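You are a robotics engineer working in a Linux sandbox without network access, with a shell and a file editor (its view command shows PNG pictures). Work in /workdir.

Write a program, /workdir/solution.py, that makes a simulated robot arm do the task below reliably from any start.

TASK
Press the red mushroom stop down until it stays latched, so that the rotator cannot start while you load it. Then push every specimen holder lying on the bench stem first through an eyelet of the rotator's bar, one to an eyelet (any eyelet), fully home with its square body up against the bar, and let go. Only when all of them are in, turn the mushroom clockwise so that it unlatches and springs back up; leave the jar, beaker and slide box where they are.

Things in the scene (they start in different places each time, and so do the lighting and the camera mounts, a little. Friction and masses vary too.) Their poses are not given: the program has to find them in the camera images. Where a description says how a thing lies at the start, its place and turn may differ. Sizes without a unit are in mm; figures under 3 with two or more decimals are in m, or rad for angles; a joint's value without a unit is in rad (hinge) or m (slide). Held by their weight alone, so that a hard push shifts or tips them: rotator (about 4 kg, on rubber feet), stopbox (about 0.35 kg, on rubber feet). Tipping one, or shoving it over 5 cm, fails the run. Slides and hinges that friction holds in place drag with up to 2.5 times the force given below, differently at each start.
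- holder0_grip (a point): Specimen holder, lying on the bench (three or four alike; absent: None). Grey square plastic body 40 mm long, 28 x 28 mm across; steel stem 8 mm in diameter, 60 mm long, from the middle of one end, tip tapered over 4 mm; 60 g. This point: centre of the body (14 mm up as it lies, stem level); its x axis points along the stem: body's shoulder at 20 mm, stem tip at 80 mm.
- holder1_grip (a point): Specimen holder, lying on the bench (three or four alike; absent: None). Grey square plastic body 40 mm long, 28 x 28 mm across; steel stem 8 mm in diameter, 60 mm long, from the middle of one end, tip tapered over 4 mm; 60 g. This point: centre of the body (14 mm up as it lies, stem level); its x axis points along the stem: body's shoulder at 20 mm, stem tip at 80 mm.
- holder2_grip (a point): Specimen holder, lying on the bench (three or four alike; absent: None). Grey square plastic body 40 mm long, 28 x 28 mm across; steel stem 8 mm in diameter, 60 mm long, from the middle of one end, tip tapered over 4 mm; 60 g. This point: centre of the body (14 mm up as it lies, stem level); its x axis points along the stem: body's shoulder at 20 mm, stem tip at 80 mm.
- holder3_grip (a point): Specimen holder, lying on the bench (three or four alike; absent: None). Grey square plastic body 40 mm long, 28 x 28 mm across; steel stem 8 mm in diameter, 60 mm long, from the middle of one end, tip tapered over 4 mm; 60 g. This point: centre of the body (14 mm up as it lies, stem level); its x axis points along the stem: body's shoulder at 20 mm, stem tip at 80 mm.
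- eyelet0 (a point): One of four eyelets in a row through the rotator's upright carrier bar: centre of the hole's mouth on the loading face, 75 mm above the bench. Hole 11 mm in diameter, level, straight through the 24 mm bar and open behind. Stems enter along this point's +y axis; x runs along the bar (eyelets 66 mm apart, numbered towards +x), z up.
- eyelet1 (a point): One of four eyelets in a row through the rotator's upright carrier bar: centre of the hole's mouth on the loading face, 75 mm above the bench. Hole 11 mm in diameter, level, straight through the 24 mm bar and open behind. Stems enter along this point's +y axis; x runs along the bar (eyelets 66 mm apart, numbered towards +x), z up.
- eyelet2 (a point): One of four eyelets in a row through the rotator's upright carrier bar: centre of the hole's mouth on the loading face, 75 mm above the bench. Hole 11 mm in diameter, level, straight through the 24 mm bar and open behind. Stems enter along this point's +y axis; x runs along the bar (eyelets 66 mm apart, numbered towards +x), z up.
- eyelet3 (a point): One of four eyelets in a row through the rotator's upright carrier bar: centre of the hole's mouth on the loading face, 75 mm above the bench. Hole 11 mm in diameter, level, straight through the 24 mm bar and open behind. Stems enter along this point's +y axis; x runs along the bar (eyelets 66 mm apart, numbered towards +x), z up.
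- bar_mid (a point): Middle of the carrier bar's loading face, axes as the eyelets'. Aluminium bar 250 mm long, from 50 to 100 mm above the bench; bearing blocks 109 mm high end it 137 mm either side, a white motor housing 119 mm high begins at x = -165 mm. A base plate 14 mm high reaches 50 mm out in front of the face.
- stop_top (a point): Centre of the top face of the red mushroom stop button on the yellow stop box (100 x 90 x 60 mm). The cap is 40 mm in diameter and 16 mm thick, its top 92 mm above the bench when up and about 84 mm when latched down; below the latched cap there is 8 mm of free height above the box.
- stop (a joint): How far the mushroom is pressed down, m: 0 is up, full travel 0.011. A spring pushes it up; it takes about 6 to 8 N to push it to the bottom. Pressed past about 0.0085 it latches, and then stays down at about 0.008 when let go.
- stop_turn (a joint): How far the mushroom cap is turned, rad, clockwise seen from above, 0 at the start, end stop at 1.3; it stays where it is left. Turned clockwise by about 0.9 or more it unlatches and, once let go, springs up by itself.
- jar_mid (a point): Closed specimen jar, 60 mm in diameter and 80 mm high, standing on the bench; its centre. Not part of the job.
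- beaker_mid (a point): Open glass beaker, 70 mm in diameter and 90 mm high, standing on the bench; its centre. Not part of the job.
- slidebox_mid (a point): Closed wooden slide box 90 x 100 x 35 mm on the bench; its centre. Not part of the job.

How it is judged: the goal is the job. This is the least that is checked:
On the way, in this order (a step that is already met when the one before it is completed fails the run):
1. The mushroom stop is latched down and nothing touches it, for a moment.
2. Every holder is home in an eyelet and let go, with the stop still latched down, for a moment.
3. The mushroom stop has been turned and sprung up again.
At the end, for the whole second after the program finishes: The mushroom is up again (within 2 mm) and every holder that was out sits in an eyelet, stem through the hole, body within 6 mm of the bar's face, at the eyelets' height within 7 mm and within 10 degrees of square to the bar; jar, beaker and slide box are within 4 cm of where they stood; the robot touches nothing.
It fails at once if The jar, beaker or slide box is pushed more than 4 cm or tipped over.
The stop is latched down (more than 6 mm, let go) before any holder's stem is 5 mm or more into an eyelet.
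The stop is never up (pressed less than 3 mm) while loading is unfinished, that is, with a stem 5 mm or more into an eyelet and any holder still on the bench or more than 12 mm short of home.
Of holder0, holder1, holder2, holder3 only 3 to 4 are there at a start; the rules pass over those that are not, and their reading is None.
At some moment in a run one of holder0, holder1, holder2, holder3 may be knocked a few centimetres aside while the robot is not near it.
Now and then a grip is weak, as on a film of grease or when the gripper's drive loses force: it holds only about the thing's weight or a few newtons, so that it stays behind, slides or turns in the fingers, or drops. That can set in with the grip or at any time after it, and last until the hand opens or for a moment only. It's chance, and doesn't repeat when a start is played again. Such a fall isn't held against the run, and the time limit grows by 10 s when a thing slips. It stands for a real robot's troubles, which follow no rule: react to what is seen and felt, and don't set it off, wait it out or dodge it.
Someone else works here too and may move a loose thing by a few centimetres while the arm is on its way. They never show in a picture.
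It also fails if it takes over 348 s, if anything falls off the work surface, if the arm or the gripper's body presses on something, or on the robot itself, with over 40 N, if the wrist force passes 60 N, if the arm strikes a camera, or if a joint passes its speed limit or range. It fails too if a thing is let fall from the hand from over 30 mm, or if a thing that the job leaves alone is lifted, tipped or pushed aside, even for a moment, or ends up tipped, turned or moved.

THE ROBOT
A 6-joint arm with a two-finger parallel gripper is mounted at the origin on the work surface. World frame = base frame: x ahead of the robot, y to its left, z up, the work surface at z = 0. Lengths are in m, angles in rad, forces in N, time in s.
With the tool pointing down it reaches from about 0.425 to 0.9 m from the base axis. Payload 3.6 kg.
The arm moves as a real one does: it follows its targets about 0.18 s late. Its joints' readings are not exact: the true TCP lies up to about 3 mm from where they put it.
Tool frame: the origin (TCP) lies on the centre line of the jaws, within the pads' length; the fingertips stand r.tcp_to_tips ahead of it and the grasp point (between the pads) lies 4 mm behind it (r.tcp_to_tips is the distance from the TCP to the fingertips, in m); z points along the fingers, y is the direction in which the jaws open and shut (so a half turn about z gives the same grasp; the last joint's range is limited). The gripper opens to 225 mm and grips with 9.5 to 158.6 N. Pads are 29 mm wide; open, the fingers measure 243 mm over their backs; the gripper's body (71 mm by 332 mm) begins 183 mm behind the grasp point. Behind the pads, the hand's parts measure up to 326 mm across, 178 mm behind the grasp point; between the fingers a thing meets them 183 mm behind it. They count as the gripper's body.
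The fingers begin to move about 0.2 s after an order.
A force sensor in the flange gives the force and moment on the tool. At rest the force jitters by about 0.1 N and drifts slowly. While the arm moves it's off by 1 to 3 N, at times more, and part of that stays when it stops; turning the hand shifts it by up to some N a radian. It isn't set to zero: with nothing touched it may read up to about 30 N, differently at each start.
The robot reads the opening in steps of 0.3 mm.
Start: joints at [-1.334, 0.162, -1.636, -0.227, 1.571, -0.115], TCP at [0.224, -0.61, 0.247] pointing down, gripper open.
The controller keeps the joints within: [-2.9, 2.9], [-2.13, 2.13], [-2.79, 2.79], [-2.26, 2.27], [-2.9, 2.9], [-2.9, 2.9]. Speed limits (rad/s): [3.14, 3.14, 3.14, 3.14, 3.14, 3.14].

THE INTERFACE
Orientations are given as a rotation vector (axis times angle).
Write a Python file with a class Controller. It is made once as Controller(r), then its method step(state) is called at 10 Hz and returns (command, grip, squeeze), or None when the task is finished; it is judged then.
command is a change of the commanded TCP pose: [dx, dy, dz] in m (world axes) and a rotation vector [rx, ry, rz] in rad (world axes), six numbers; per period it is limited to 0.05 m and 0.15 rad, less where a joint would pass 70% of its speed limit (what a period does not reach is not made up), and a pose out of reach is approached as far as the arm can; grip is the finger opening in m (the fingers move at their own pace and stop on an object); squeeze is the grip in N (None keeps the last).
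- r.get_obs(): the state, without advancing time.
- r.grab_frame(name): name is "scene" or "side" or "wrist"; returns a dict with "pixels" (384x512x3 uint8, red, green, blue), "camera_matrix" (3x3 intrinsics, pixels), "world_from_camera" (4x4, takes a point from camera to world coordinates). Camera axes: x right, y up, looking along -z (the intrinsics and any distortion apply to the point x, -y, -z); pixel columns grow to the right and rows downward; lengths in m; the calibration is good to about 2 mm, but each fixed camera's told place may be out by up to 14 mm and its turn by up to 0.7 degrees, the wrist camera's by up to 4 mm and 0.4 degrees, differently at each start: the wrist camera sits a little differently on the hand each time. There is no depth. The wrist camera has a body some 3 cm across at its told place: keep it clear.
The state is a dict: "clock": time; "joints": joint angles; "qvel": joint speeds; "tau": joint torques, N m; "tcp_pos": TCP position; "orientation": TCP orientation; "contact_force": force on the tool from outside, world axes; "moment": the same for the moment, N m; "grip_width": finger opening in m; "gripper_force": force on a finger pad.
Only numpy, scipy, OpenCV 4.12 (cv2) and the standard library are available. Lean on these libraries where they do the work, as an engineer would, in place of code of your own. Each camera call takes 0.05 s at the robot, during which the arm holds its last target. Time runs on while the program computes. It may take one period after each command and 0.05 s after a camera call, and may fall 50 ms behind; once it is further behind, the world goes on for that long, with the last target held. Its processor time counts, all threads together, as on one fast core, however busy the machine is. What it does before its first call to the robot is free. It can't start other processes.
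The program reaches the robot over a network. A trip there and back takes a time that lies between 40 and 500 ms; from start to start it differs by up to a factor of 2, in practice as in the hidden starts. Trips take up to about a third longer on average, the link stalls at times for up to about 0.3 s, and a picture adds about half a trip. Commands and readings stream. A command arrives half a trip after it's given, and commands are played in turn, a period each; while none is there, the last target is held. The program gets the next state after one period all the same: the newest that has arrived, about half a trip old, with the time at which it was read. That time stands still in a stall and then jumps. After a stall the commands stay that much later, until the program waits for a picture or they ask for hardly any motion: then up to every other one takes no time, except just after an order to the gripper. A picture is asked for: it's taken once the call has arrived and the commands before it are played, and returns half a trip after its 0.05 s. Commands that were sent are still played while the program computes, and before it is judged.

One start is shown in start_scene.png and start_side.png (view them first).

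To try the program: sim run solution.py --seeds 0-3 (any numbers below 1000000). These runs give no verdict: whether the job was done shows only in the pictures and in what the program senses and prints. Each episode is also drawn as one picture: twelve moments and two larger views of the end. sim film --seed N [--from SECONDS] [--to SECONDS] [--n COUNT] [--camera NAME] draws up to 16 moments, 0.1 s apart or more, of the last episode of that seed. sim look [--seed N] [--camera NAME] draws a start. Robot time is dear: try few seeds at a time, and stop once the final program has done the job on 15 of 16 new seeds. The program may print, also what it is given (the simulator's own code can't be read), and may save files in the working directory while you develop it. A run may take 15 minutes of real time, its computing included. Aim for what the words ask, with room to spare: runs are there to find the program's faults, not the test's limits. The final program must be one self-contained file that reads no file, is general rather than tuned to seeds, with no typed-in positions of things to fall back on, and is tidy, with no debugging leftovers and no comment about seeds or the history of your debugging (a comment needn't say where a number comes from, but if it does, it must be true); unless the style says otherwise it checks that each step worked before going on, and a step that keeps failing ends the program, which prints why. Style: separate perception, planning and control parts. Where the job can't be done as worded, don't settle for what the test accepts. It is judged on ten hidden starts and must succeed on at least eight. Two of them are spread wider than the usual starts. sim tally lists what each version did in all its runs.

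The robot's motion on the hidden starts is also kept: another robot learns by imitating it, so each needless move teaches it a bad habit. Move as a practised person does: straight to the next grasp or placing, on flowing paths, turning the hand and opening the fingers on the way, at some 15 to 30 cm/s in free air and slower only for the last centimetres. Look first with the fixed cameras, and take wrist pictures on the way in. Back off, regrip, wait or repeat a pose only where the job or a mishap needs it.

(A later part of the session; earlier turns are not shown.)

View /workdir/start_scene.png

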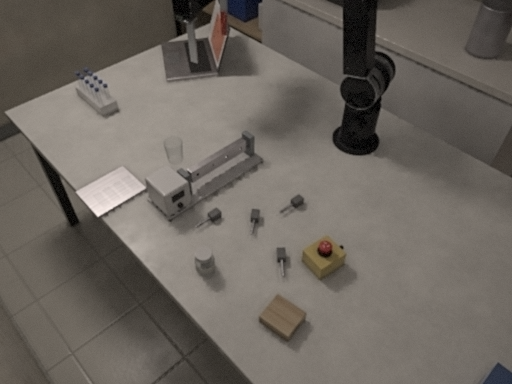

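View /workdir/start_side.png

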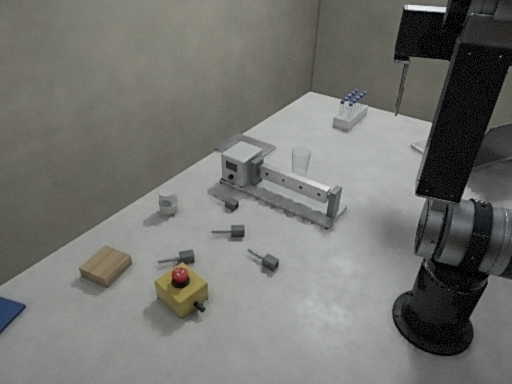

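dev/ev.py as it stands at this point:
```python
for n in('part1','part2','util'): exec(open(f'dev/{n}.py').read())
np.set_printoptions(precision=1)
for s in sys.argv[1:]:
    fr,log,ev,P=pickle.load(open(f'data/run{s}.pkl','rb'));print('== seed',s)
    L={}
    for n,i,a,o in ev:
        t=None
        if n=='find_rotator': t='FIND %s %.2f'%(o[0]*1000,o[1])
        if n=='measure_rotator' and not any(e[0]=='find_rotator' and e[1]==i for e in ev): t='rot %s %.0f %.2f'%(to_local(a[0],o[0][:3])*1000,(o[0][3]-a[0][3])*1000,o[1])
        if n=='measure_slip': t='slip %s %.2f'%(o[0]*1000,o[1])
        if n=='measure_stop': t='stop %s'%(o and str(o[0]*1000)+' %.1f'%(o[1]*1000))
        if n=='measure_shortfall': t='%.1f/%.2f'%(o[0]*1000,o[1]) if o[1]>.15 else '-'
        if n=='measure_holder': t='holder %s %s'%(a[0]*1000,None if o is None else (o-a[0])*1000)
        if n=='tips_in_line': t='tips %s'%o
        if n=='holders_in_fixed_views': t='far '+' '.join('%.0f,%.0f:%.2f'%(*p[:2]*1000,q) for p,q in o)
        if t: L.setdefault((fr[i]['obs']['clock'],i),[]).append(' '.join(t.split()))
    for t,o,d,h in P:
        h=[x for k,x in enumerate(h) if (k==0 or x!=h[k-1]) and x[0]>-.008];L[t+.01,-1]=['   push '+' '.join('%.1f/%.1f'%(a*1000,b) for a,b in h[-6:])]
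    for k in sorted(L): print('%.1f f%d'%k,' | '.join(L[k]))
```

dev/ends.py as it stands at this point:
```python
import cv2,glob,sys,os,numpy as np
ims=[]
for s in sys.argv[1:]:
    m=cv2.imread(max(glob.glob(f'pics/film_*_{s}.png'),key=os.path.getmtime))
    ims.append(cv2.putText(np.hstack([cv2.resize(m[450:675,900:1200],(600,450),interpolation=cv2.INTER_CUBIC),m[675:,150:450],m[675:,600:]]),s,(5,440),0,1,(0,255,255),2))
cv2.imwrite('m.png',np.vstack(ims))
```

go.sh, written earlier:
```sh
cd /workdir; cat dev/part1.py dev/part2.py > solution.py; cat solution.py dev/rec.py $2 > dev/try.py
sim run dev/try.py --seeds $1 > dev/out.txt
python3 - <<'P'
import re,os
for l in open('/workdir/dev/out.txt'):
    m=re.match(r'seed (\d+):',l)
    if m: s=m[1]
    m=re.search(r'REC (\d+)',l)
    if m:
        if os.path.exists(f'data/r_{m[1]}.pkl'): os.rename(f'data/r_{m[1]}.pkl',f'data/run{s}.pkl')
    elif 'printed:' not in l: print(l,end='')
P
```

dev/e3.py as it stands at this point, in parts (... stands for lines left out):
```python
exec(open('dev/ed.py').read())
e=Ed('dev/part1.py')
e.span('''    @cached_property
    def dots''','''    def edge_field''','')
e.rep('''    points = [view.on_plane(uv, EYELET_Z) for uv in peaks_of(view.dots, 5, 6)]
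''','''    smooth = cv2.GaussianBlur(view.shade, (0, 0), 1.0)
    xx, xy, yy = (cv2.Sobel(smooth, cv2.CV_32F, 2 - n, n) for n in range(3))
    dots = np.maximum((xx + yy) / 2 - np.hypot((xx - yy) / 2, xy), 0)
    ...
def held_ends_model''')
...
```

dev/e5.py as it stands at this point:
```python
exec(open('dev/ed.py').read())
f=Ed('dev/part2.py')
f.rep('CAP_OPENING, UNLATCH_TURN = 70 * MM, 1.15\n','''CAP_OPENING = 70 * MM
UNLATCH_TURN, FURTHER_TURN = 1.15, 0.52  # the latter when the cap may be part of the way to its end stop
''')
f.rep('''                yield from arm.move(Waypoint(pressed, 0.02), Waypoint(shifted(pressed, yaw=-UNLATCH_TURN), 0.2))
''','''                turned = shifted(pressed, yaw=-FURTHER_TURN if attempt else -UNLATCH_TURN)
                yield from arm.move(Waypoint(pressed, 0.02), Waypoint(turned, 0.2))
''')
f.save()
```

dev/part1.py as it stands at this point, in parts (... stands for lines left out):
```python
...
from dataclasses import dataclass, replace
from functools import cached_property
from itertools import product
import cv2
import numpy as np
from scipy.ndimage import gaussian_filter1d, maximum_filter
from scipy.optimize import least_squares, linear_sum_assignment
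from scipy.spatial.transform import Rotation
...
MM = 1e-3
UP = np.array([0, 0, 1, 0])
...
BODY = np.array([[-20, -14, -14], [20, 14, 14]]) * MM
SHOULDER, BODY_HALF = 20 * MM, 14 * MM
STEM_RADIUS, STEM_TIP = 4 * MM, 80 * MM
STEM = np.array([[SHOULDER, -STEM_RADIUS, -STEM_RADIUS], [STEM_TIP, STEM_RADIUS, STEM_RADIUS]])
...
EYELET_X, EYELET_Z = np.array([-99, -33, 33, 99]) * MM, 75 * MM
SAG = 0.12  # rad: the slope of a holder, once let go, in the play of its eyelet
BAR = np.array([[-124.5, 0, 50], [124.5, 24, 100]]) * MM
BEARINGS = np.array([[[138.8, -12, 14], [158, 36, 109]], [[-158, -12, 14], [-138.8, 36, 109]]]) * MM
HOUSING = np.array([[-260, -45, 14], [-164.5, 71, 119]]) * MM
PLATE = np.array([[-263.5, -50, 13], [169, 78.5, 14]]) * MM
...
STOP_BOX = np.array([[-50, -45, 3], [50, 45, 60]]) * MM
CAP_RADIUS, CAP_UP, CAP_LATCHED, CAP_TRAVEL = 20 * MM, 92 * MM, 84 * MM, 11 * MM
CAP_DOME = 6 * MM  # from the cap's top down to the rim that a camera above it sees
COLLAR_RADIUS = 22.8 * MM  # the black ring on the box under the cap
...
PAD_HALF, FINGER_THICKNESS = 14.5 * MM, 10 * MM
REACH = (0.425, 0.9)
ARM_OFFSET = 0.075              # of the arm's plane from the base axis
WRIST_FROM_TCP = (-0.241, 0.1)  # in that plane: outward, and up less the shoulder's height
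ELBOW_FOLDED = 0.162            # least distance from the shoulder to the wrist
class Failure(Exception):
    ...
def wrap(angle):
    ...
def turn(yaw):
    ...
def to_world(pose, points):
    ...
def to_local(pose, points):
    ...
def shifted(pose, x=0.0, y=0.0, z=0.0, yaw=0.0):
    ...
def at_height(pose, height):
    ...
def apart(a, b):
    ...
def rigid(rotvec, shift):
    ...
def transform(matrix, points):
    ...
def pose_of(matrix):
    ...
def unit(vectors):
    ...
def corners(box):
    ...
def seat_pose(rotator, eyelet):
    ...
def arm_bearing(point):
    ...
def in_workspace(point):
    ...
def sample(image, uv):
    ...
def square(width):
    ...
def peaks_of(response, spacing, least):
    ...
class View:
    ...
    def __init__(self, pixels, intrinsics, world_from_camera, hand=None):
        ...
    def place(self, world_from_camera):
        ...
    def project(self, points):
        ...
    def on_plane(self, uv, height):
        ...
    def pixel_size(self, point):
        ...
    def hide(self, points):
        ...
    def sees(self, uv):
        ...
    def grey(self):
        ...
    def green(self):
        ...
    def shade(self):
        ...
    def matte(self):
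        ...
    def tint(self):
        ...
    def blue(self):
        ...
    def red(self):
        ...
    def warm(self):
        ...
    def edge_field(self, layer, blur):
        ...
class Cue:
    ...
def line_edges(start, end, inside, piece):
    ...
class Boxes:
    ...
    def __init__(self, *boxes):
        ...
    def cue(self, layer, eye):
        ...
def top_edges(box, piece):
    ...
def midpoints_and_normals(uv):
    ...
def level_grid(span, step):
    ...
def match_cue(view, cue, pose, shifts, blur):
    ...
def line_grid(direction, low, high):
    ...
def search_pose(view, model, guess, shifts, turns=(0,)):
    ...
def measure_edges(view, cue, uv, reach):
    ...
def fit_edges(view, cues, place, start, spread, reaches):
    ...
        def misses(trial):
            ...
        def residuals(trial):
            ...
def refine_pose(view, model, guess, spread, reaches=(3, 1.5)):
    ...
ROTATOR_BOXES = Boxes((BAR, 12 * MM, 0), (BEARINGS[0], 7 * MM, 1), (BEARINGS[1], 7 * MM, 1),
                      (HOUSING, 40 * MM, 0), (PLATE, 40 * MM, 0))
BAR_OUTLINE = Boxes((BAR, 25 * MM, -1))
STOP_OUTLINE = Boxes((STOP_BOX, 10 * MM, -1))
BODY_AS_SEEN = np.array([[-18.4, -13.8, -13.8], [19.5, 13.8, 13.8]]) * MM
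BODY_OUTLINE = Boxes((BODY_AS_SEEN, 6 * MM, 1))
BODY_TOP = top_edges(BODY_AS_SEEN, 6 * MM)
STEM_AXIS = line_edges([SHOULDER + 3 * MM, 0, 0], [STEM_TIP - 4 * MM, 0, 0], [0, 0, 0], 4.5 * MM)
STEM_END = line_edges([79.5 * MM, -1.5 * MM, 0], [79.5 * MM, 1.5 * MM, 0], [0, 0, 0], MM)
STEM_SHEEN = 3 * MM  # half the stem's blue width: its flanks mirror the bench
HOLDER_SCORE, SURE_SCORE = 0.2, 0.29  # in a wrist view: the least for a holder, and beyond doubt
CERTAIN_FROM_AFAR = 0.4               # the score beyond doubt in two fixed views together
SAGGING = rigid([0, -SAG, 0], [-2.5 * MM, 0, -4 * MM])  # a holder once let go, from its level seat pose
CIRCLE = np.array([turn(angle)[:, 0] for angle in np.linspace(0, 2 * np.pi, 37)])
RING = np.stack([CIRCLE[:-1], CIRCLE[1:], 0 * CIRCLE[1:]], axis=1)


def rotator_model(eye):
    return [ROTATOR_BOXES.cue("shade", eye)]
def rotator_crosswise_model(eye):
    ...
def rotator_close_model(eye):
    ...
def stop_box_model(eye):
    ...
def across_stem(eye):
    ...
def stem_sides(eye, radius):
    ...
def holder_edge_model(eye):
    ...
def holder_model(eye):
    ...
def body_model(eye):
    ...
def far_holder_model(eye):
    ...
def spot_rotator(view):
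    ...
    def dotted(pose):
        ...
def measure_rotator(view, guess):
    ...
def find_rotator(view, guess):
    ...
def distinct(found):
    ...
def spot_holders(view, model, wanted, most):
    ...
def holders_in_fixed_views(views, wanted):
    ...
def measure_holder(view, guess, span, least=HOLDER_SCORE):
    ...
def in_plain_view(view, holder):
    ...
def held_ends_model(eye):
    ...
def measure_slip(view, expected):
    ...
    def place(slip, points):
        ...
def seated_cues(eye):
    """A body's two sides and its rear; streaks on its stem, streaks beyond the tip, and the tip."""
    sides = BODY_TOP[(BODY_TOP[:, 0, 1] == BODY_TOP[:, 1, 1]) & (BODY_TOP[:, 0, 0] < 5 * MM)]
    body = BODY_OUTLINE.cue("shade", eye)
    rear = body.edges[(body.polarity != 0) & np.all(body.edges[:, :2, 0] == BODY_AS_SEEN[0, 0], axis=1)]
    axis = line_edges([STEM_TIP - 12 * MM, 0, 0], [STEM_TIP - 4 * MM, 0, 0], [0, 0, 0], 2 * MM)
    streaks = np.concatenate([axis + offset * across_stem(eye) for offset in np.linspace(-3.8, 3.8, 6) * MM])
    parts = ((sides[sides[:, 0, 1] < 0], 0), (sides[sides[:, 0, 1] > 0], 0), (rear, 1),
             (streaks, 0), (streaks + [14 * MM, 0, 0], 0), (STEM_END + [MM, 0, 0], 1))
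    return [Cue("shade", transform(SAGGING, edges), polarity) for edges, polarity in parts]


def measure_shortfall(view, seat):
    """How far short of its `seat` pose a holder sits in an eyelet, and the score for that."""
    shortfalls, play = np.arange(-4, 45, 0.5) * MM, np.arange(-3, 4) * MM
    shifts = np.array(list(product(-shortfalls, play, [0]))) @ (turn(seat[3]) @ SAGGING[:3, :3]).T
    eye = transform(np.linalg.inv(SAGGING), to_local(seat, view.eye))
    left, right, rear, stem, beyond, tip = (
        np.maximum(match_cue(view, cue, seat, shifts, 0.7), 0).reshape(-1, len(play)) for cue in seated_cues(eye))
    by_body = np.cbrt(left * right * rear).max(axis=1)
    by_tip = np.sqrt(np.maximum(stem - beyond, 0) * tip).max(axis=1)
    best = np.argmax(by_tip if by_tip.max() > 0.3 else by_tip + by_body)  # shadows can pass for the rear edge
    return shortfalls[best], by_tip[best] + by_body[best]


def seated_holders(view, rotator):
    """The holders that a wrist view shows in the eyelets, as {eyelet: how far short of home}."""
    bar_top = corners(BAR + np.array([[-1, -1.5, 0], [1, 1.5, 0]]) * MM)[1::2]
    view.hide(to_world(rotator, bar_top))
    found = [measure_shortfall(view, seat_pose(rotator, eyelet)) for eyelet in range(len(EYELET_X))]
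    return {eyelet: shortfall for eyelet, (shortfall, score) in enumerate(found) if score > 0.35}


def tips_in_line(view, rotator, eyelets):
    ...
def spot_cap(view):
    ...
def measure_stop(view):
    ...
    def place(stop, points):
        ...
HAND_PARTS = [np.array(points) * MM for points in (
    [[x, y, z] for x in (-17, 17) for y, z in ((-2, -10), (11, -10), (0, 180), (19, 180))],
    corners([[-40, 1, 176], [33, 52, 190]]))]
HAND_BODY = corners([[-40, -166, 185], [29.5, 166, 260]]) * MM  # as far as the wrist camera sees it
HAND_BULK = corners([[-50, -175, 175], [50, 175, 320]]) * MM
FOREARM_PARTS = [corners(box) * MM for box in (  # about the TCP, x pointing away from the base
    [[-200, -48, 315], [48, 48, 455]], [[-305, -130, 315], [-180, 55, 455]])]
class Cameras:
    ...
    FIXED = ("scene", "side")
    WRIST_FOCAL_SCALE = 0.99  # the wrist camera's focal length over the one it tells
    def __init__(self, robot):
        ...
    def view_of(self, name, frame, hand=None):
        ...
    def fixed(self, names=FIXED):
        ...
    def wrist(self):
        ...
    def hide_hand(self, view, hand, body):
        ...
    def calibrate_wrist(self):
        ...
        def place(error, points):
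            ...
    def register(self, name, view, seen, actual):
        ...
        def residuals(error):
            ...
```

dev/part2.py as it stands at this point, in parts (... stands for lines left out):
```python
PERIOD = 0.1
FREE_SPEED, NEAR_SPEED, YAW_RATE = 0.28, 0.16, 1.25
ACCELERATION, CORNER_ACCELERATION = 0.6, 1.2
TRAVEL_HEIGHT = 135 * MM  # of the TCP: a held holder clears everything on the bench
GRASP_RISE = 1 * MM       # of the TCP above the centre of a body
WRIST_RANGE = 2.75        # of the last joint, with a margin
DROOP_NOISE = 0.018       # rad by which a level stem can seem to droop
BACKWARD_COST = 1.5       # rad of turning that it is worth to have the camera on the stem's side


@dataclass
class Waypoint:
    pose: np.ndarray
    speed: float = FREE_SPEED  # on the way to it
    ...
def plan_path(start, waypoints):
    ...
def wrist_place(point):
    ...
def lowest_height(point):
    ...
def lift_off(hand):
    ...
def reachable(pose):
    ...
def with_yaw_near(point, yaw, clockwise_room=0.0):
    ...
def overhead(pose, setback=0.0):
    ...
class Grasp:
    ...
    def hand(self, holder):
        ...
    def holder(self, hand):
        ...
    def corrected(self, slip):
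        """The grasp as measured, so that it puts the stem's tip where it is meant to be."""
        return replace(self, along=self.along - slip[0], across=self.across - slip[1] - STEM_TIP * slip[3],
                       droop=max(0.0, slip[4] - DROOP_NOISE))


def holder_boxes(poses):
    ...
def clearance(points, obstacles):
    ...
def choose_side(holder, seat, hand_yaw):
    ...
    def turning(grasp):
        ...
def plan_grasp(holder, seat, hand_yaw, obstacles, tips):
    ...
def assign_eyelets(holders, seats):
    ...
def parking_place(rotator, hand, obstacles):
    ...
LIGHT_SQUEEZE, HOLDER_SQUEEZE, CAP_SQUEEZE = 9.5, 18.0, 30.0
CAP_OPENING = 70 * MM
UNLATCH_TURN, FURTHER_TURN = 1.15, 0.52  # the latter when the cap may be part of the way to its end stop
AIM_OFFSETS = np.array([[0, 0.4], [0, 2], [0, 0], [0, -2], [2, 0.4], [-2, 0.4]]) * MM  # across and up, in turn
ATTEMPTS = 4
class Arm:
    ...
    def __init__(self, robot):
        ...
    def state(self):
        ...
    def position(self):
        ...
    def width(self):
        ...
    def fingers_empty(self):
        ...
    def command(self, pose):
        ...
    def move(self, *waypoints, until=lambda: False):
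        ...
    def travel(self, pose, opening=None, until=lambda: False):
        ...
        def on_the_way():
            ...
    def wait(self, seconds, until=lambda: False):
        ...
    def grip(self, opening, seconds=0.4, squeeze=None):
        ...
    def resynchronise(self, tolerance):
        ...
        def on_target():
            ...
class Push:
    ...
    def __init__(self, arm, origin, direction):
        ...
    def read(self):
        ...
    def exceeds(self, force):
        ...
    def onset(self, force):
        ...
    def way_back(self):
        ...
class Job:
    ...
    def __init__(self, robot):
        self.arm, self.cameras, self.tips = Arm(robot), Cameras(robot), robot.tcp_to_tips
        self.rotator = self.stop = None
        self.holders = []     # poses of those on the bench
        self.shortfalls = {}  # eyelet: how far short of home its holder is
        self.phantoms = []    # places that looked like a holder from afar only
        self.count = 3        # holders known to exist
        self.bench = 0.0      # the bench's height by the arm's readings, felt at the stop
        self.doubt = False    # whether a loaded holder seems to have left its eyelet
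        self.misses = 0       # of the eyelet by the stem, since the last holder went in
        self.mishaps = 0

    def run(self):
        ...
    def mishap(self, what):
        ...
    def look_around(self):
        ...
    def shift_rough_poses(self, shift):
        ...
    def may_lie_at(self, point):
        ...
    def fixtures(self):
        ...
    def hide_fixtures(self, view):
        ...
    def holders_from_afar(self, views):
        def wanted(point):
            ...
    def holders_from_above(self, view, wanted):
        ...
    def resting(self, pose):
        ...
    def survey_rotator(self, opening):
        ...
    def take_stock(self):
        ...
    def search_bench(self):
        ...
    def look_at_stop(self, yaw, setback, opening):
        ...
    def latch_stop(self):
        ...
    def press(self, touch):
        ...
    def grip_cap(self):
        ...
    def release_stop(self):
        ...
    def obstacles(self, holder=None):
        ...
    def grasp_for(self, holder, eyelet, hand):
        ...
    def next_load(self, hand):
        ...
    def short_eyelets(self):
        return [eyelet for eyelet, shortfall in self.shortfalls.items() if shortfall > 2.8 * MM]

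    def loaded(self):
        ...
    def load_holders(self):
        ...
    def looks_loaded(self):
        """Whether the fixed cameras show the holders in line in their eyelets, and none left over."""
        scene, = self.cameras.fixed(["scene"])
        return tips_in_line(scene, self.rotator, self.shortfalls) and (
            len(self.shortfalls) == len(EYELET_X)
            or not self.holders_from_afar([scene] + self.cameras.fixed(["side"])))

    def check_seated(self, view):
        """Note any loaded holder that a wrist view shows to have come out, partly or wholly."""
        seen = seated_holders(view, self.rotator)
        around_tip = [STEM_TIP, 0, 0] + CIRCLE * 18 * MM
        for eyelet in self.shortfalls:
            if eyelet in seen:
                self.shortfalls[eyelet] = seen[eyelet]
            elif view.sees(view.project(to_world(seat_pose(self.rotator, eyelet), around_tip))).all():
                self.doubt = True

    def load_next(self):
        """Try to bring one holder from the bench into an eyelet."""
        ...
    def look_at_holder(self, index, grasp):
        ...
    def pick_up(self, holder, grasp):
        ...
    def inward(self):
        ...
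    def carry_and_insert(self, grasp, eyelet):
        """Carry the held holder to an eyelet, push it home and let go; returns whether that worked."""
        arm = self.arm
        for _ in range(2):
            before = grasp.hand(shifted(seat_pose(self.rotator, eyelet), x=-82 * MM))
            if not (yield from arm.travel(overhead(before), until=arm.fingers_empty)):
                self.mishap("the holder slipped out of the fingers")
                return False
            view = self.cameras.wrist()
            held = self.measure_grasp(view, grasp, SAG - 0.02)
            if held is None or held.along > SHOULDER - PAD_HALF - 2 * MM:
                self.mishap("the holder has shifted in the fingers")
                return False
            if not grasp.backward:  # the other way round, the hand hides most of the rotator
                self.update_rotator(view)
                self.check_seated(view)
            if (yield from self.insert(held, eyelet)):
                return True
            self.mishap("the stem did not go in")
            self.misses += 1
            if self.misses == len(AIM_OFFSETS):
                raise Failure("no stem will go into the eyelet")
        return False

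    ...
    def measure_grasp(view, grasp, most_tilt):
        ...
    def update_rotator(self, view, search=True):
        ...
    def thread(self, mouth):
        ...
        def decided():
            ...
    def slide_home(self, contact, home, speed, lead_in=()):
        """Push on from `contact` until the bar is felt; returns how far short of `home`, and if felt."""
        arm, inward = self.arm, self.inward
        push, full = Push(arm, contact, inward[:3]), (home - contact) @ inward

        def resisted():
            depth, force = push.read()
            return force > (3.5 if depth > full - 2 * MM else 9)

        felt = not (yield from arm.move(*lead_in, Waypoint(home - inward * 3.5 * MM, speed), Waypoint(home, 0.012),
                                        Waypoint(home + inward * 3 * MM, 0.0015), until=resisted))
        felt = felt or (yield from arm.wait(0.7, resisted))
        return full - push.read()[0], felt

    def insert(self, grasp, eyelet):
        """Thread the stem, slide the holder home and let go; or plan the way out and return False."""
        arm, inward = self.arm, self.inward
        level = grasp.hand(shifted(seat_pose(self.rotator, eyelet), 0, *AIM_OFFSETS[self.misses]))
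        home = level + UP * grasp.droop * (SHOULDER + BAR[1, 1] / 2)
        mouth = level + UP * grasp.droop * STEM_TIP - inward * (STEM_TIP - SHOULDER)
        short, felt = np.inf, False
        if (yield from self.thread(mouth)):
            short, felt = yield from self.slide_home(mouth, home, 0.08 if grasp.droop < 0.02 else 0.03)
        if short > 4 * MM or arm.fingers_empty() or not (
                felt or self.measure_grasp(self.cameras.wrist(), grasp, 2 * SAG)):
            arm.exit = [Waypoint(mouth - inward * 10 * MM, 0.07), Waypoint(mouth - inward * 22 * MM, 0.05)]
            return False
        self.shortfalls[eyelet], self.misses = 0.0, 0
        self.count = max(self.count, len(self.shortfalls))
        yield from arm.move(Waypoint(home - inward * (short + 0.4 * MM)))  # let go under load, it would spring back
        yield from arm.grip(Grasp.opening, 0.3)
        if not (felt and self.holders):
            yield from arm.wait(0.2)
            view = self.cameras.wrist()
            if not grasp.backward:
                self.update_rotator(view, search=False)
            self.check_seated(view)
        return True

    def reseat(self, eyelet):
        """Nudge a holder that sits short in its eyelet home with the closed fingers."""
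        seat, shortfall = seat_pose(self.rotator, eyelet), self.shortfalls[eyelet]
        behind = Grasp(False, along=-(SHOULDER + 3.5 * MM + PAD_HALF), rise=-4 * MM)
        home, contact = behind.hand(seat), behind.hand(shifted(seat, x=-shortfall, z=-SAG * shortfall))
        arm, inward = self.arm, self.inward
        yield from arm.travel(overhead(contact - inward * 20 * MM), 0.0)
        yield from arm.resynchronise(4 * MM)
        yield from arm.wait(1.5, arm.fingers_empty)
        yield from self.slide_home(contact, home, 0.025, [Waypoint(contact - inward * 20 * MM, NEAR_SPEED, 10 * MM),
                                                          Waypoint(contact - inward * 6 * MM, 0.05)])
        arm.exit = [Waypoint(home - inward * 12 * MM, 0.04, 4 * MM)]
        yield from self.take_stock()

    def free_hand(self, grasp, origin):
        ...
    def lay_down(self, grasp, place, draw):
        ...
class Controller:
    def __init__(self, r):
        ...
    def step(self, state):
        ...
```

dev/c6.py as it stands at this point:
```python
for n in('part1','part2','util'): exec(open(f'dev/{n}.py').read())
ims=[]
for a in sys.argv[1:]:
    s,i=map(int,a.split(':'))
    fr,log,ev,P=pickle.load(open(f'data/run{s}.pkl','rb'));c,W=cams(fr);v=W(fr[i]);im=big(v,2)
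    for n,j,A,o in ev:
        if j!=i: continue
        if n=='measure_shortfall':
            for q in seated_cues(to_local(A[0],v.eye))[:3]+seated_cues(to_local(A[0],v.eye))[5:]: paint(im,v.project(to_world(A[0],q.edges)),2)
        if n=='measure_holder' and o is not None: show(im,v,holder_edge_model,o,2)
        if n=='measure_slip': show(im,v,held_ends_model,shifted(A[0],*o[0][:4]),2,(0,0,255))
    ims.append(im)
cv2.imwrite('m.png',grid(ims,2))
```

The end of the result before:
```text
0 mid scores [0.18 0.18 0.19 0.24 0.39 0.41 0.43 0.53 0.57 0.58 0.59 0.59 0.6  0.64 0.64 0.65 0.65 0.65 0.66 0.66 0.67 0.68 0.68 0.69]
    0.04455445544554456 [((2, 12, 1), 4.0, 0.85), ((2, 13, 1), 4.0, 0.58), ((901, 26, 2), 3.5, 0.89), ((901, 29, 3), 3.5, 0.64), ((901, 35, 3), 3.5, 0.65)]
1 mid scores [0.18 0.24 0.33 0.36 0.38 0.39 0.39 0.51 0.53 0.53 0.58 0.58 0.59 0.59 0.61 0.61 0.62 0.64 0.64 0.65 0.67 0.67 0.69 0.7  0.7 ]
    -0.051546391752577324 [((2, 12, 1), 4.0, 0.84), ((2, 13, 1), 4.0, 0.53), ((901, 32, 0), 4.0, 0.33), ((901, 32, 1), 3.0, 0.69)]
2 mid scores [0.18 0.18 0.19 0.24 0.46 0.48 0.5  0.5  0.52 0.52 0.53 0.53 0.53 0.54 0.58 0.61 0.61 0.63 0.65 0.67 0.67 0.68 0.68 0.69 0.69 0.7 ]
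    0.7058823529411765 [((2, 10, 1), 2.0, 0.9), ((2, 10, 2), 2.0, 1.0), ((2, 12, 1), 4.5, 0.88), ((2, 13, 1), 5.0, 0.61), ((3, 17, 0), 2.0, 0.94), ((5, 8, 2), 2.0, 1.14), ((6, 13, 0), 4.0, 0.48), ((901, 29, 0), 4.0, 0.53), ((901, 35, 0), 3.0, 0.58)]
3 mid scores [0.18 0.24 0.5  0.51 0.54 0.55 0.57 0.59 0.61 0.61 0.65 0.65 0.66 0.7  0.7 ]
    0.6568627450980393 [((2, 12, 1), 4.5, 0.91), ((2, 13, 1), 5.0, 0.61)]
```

```bash
cd /workdir && cat > dev/e6.py <<'E'
exec(open('dev/ed.py').read())
e=Ed('dev/part1.py');f=Ed('dev/part2.py')
e.span('''    parts = ((sides''','''def measure_shortfall''','''    nose = STEM_NOSE[:, :1] * [1, 0, 0] + STEM_NOSE[:, 1:] * across_stem(eye)[0]
    cues = [Cue("shade", sides[sides[:, 0, 1] < 0], 0), Cue("shade", sides[sides[:, 0, 1] > 0], 0),
            Cue("shade", rear, 1), Cue("shade", streaks, 0), Cue("shade", streaks + [14 * MM, 0, 0], 0),
            Cue("matte", np.stack([nose[:-1], nose[1:], 0 * nose[1:]], axis=1), 1)]
    return [replace(cue, edges=transform(SAGGING, cue.edges)) for cue in cues]


''')
e.rep('STEM_SHEEN = ','STEM_NOSE = np.array([[75.7, -4], [78.1, -3], [79.8, -1.3], [79.8, 1.3], [78.1, 3], [75.7, 4]]) * MM\nSTEM_SHEEN = ')
e.rep('def seated_holders(view, rotator):','def seated_holders(view, rotator, least=SEATED_SCORE):')
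e.rep('if score > 0.35}','if score > least}')
e.rep('SAGGING = rigid','SEATED_SCORE, BODY_ONLY_SCORE = 0.35, 0.55  # the least for a holder in an eyelet; with its tip hidden\nSAGGING = rigid')
e.save()
f.rep('''        return replace(self, along=self.along - slip[0], across''','''        if self.backward:  # the tip is out of sight
            return replace(self, along=self.along - slip[0])
        return replace(self, along=self.along - slip[0], across''')
f.rep('BACKWARD_COST = 1.5','BACKWARD_COST = 2.0')
f.rep('''    def check_seated(self, view):
        """Note any loaded holder that a wrist view shows to have come out, partly or wholly."""
        seen = seated_holders(view, self.rotator)''','''    def check_seated(self, view, least=SEATED_SCORE):
        """Note any loaded holder that has come out, partly or wholly; returns the eyelets seen filled."""
        seen = seated_holders(view, self.rotator, least)''')
f.rep('''                self.doubt = True

''','''                self.doubt = True
        return seen.keys()

''')
f.rep('''                self.update_rotator(view, search=False)
            self.check_seated(view)
''','''                self.update_rotator(view, search=False)
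            filled = self.check_seated(view, BODY_ONLY_SCORE if grasp.backward else SEATED_SCORE)
            self.doubt |= not felt and eyelet not in filled
''')
f.rep('''        for _ in range(2):
            before''','''        for _ in range(1 if grasp.backward else 2):
            before''')
f.rep('Waypoint(home + inward * 3 * MM, 0.0015)','Waypoint(home + inward * 3.5 * MM, 0.002)')
f.rep('''        return [eyelet for eyelet, shortfall in self.shortfalls.items() if shortfall > 2.8 * MM]''','''        return [eyelet for eyelet, shortfall in self.shortfalls.items()
                if shortfall > (4.2 if eyelet in self.nudged else 2.8) * MM]''')
f.rep('''        self.phantoms = []    #''','''        self.nudged = set()   # eyelets whose holders have been pushed home a second time
        self.phantoms = []    #''')
f.rep('''        arm.exit = [Waypoint(home - inward * 12 * MM, 0.04, 4 * MM)]
''','''        arm.exit = [Waypoint(home - inward * 12 * MM, 0.04, 4 * MM)]
        self.nudged.add(eyelet)
''')
f.save()
E
python3 dev/e6.py; bash dev/go.sh 104-107 && python3 dev/ev.py 104 105 106 107 | grep -v "push"|cut -c1-220 && python3 dev/ends.py 104 105 106 107
```

View /workdir/m.png

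```text
seed 104: ran (63.25 s, 0.43 s of it while the program computed)
  peaks (forces smoothed over 0.04 s; joint_speed as a share of its limit): {'wrist_N': 12.57, 'joint_speed': 0.47}; upsets: ['holder0 knocked at 34.0 s']
seed 105: ran (56.78 s, 0.68 s of it while the program computed)
  peaks (forces smoothed over 0.04 s; joint_speed as a share of its limit): {'wrist_N': 15.9, 'joint_speed': 0.47}; upsets: ['stopbox was moved 29 mm at 6.9 s', 'holder1 knocked at 25.3 s']
seed 106: ran (57.93 s, 0.57 s of it while the program computed)
  peaks (forces smoothed over 0.04 s; joint_speed as a share of its limit): {'wrist_N': 14.22, 'joint_speed': 0.41}; upsets: ['holder0 knocked at 39.2 s']
seed 107: ran (69.48 s, 0.97 s of it while the program computed)
  peaks (forces smoothed over 0.04 s; joint_speed as a share of its limit): {'wrist_N': 15.72, 'joint_speed': 0.51}; upsets: ['holder1 knocked at 44.6 s']
    54.2 s: a holder is not fully home
seed 104 drawn, picture: /workdir/pics/film_56_104.png
seed 105 drawn, picture: /workdir/pics/film_56_105.png
seed 106 drawn, picture: /workdir/pics/film_56_106.png
seed 107 drawn, picture: /workdir/pics/film_56_107.png
4 run
== seed 104
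0.9 f2 far 691,172:0.70 618,-53:0.67 422,2:0.65 512,173:0.47
4.1 f3 FIND [ 481. -223.9 -2.4 3006.9] 0.72
7.5 f4 stop [465.6 468.3 0. 174.2] 91.0
12.9 f5 holder [ 519.2 185.6 12.8 1667.9] [ 1.6 -16.1 -0. -67.1]
18.5 f6 slip [ 0.3 -0.6 -0. -4.5 23.5] 0.79
25.0 f7 holder [ 428.9 15. 12.8 -912.5] [ -6. -14. 0. -0.9]
28.9 f8 slip [ 0.7 1. -0.1 6.4 -20.1] 0.85 | rot [-1.2 0.2 0.6] 2 0.71 | - | - | 0.0/1.02 | -
34.6 f9 holder [ 625.1 -40.3 12.8 -1825. ] [ -4.1 -15.6 -0. 92.5]
38.1 f10 slip [ 0.2 0.3 0.1 0.9 11.9] 0.88 | rot [0.2 2.6 1.2] 0 0.64 | - | - | -0.5/1.14 | 0.5/1.08
44.5 f11 holder [ 697.7 184.9 12.8 -1757.9] [ 0.1 -17. -0. 78.9]
48.8 f12 slip [ 0.5 0.5 0.3 -1.9 15.8] 0.90 | rot [-0.7 -0.8 -0.6] -1 0.72 | 1.0/0.92 | - | -0.5/0.63 | 0.5/0.98
53.2 f13 rot [ 0.6 0. -0. ] -0 0.54 | 0.5/1.17 | 0.5/0.97 | 0.0/0.82 | 0.5/1.21
56.8 f14 stop [462.3 465.8 0. 175.9] 85.0
58.5 f15 tips True
61.9 f16 stop [462.9 465.6 0. 166.9] 93.2
== seed 105
1.2 f2 far 452,-109:0.57 486,7:0.52 698,-88:0.40
4.6 f3 FIND [ 549.1 -198.9 -2.1 -3105.6] 0.72
8.1 f4 stop [453.8 479.8 0. 314.2] 90.0
14.5 f5 holder [ 497. 31.5 13. 2229.1] [ -1.1 -15.3 -0. 21.3]
19.6 f6 slip [ 0.5 -0.6 -0.2 -1.9 -39.3] 1.00
25.8 f7 holder [ 462.8 -84.4 13. -2954.5] [ -0.3 -13.9 0. 76.6]
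30.2 f8 slip [-0. -1.2 -0.3 -8.4 -7.8] 1.00
36.6 f9 holder [ 709.3 -63.7 13. 3014.5] None | holder [ 664.4 -55.9 13. 2857.4] [-1.1 0.3 -0. 1.9]
41.4 f10 slip [ 0. -0.4 -0.2 -1.3 -10.9] 1.00
46.1 f11 -3.0/0.54 | - | -1.0/0.52 | -1.0/0.41
49.8 f12 stop [450.1 476.4 0. 322.4] 82.2
51.4 f13 tips True
51.8 f14 far
55.3 f15 stop [450. 476.9 0. 298.8] 93.0
== seed 106
1.4 f2 far 406,281:0.85 495,18:0.61 650,66:0.59
5.1 f3 FIND [ 509.3 -159.5 -1.9 -3126.3] 0.77
8.0 f4 stop [ 515.9 349.1 0. 3042.1] 91.0
13.9 f5 holder [ 405.1 299.3 12.1 -1855. ] [ -1.7 -16.4 -0. 9.3]
18.5 f6 slip [ 1. 0. 1.1 -8.4 -7.7] 1.00 | rot [-0.4 -0.4 -0.1] -0 0.66 | - | - | 7.5/0.26 | -
24.5 f7 holder [ 494.6 36.6 12.1 1473.7] [ 0.8 -15.5 -0. -140.9]
30.6 f8 slip [ 0.4 -0.1 0. 2.8 37.1] 0.83
36.8 f9 holder [ 649.3 84.2 12.1 2042. ] [ -5.3 -14.8 0. 24.8]
43.0 f10 slip [ 1.1 0.3 1. -0.7 -14.4] 0.96 | rot [0.3 1.2 0.9] 1 0.71 | - | 2.0/1.10 | -0.5/1.16 | -
47.6 f11 rot [1.5 0.5 2.9] 0 0.61 | 0.5/1.25 | 2.5/0.90 | 0.5/1.30 | 16.0/0.30
50.7 f12 stop [ 513.5 343.3 0. 3035.2] 96.0
52.4 f13 tips True
52.9 f14 far
56.5 f15 stop [ 516. 347.1 0. 3003.2] 93.3
== seed 107
1.0 f2 far 634,124:0.76 538,37:0.75 573,-87:0.65 560,138:0.61 114,-293:0.27
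4.4 f3 FIND [ 524.6 -230.3 -1.3 -3003. ] 0.76
7.4 f4 stop [427.7 329.3 0. 379. ] 90.5
12.7 f5 holder [ 549.9 145.2 12.6 1667.9] [ 7.7 -12.8 0. -34.6]
18.4 f6 slip [ 0.9 -0.1 0. 2.7 -26.5] 0.86
24.4 f7 holder [ 562.9 -79.2 12.6 -2887.4] [ 3.3 -10.5 0. -82.7]
28.9 f8 slip [ 0.8 -0.6 -0.1 -1.7 -26.4] 0.94
34.9 f9 holder [ 528.3 43.9 12.6 -1697.9] [ 2.6 -11.6 0. 100. ]
38.7 f10 slip [ 0.3 -0.3 -0.1 -0.1 -1.6] 0.89
45.2 f11 holder [ 624.3 131.3 12.6 -501.2] [ -0.5 -11.8 -0. 23.1]
49.4 f12 slip [ 1. 0.3 0.8 -5. 20.5] 0.98 | rot [-1.6 3.1 0.8] 7 0.64 | - | 7.0/0.90 | -1.0/1.09 | -1.5/0.95
54.2 f13 rot [0.9 0.4 0.7] -2 0.61 | 0.5/1.39 | 8.5/0.43 | 0.5/1.19 | -0.5/1.35
59.4 f14 FIND [ 524.8 -232.8 -2.1 -2997. ] 0.82 | 0.0/1.18 | 0.0/1.23 | 0.0/1.28 | -0.5/1.18 | holder [ 524.5 -40.8 12.6 -1443.7] [ 1.1 -6.8 -0. 20.7] | holder [ 531.8 -211.9 26.6 344.2] None
60.4 f16 far
63.2 f17 stop [423.9 327.3 0. 376.5] 84.2
64.7 f18 tips True
68.1 f19 stop [424.7 326.9 0. 366. ] 92.8
```

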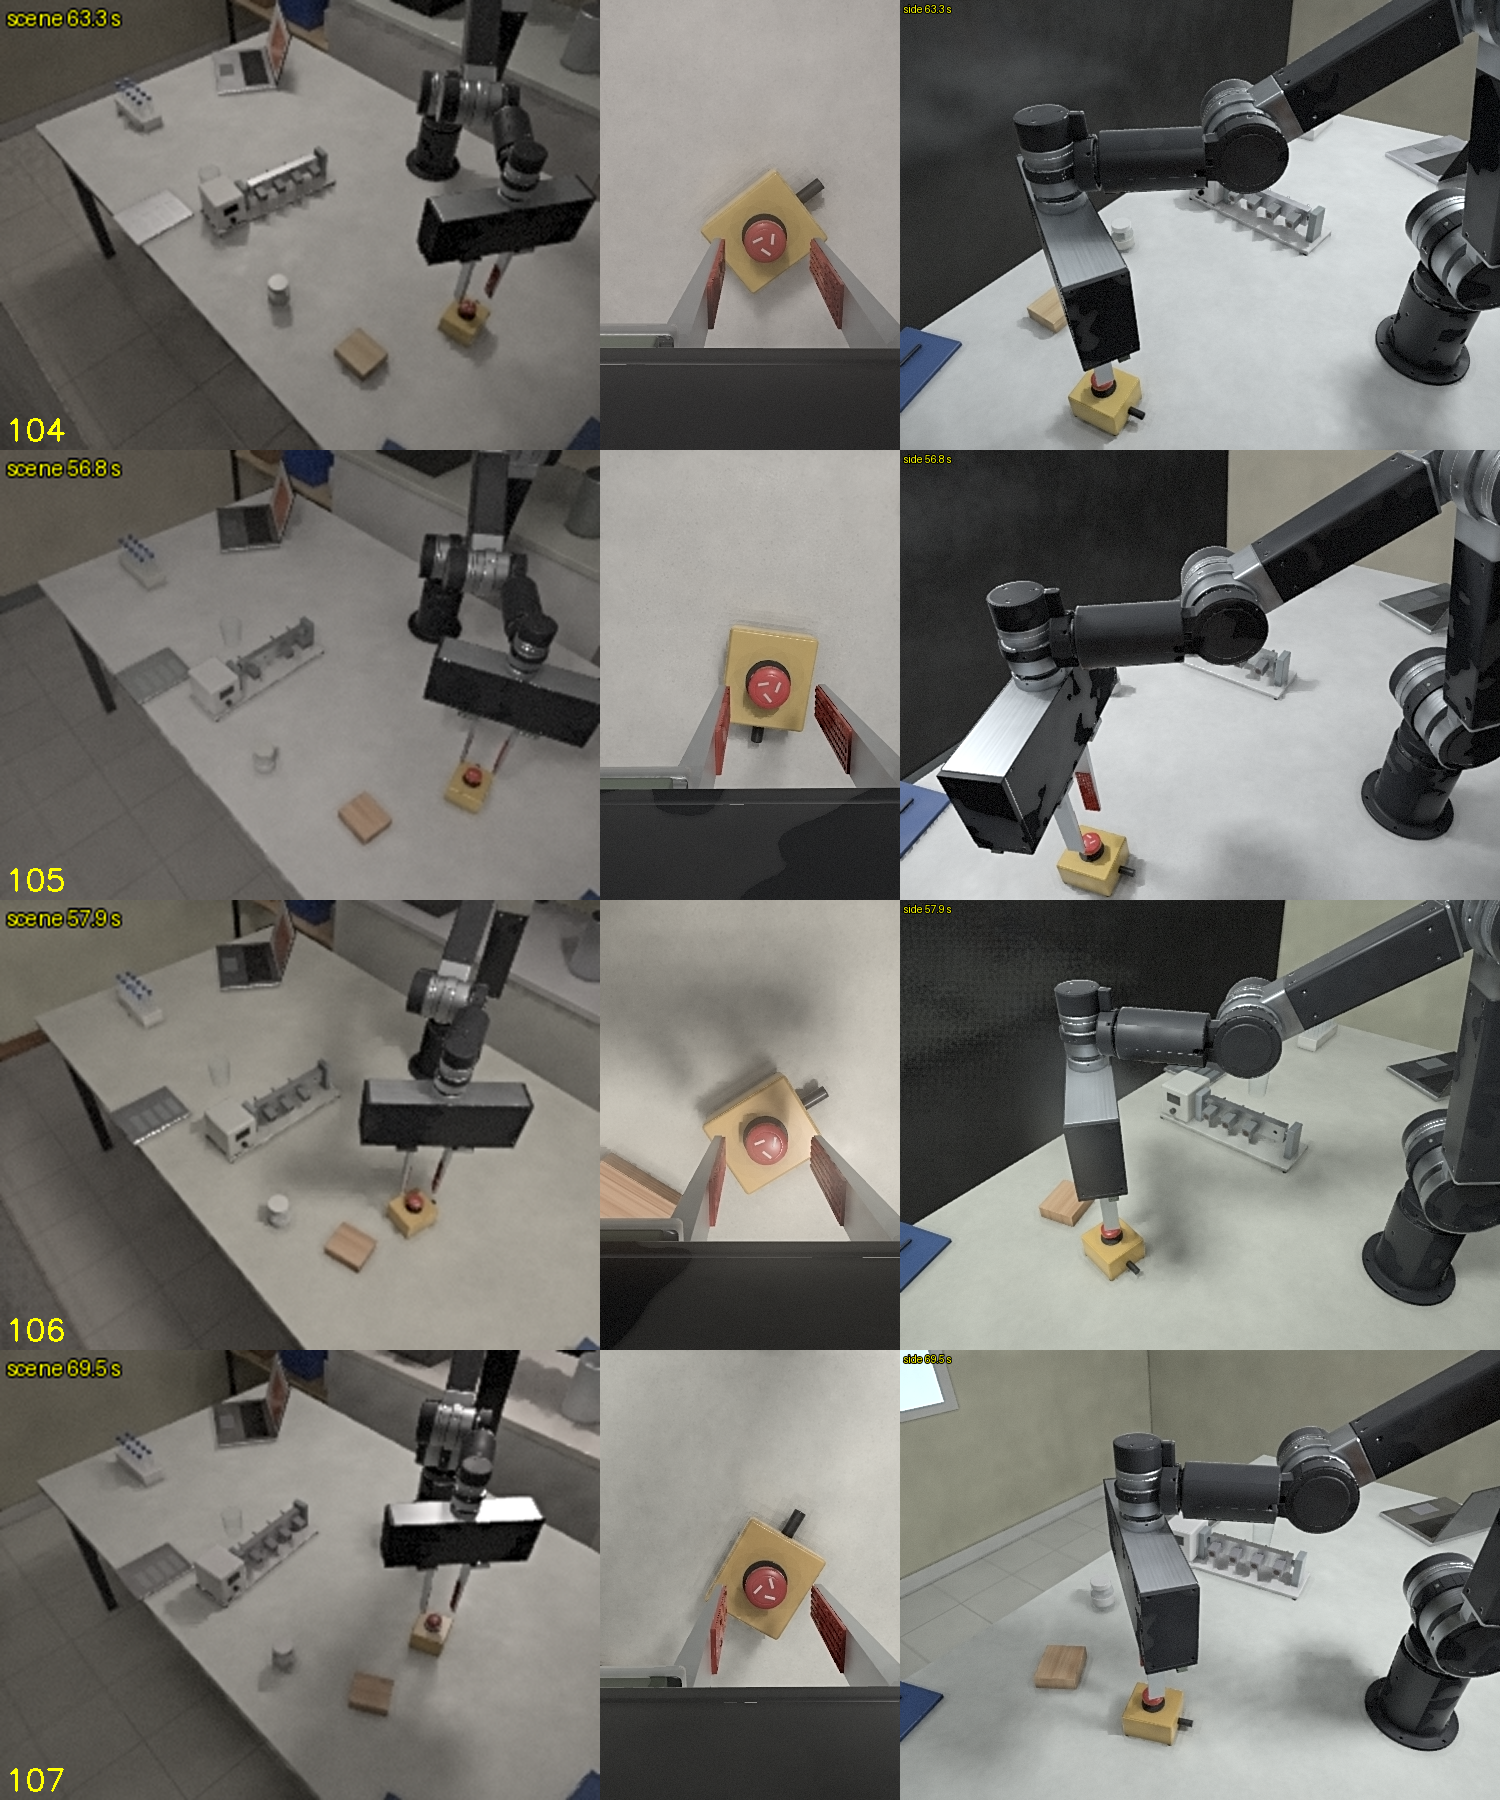

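```bash
cd /workdir && python3 dev/ev.py 106 | grep push | head -1; cat > dev/c12.py <<'E'
for n in('part1','part2','util'): exec(open(f'dev/{n}.py').read())
ims=[]
for a in sys.argv[1:]:
    s,i=map(int,a.split(':'))
    fr,log,ev,P=pickle.load(open(f'data/run{s}.pkl','rb'));c,W=cams(fr);v=W(fr[i]);im=big(v,6);p,top=measure_stop(v)
    paint(im,v.project(RING[::2]*COLLAR_RADIUS+[*p[:2],.061]),6);paint(im,v.project(RING[::2]*CAP_RADIUS+[*p[:2],top-CAP_DOME]),6,(255,255,0))
    ctr=tuple(v.project(np.array([*p[:2],.07]))*6)
    r=cv2.cvtColor(cv2.resize(np.clip(v.red+100,0,255).astype(np.uint8),None,fx=6,fy=6,interpolation=cv2.INTER_CUBIC),cv2.COLOR_GRAY2BGR)
    ims.append(np.vstack([cv2.putText(cv2.getRectSubPix(im,(400,440),ctr),a+' %.1f'%(top*1000),(5,25),0,.8,(0,0,0),2),cv2.getRectSubPix(r,(400,440),ctr)]))
cv2.imwrite('m.png',grid(ims,5))
E
python3 dev/c6.py 107:14 106:11; cp m.png m2.png; python3 dev/c12.py 106:4 106:12 106:15 105:12 2:4
```

View /workdir/m.png

View /workdir/m2.png

```text
8.0 f-1    push 12.6/5.3 12.7/8.2 12.6/4.2 11.5/3.3 8.8/-0.6 6.7/0.7
```

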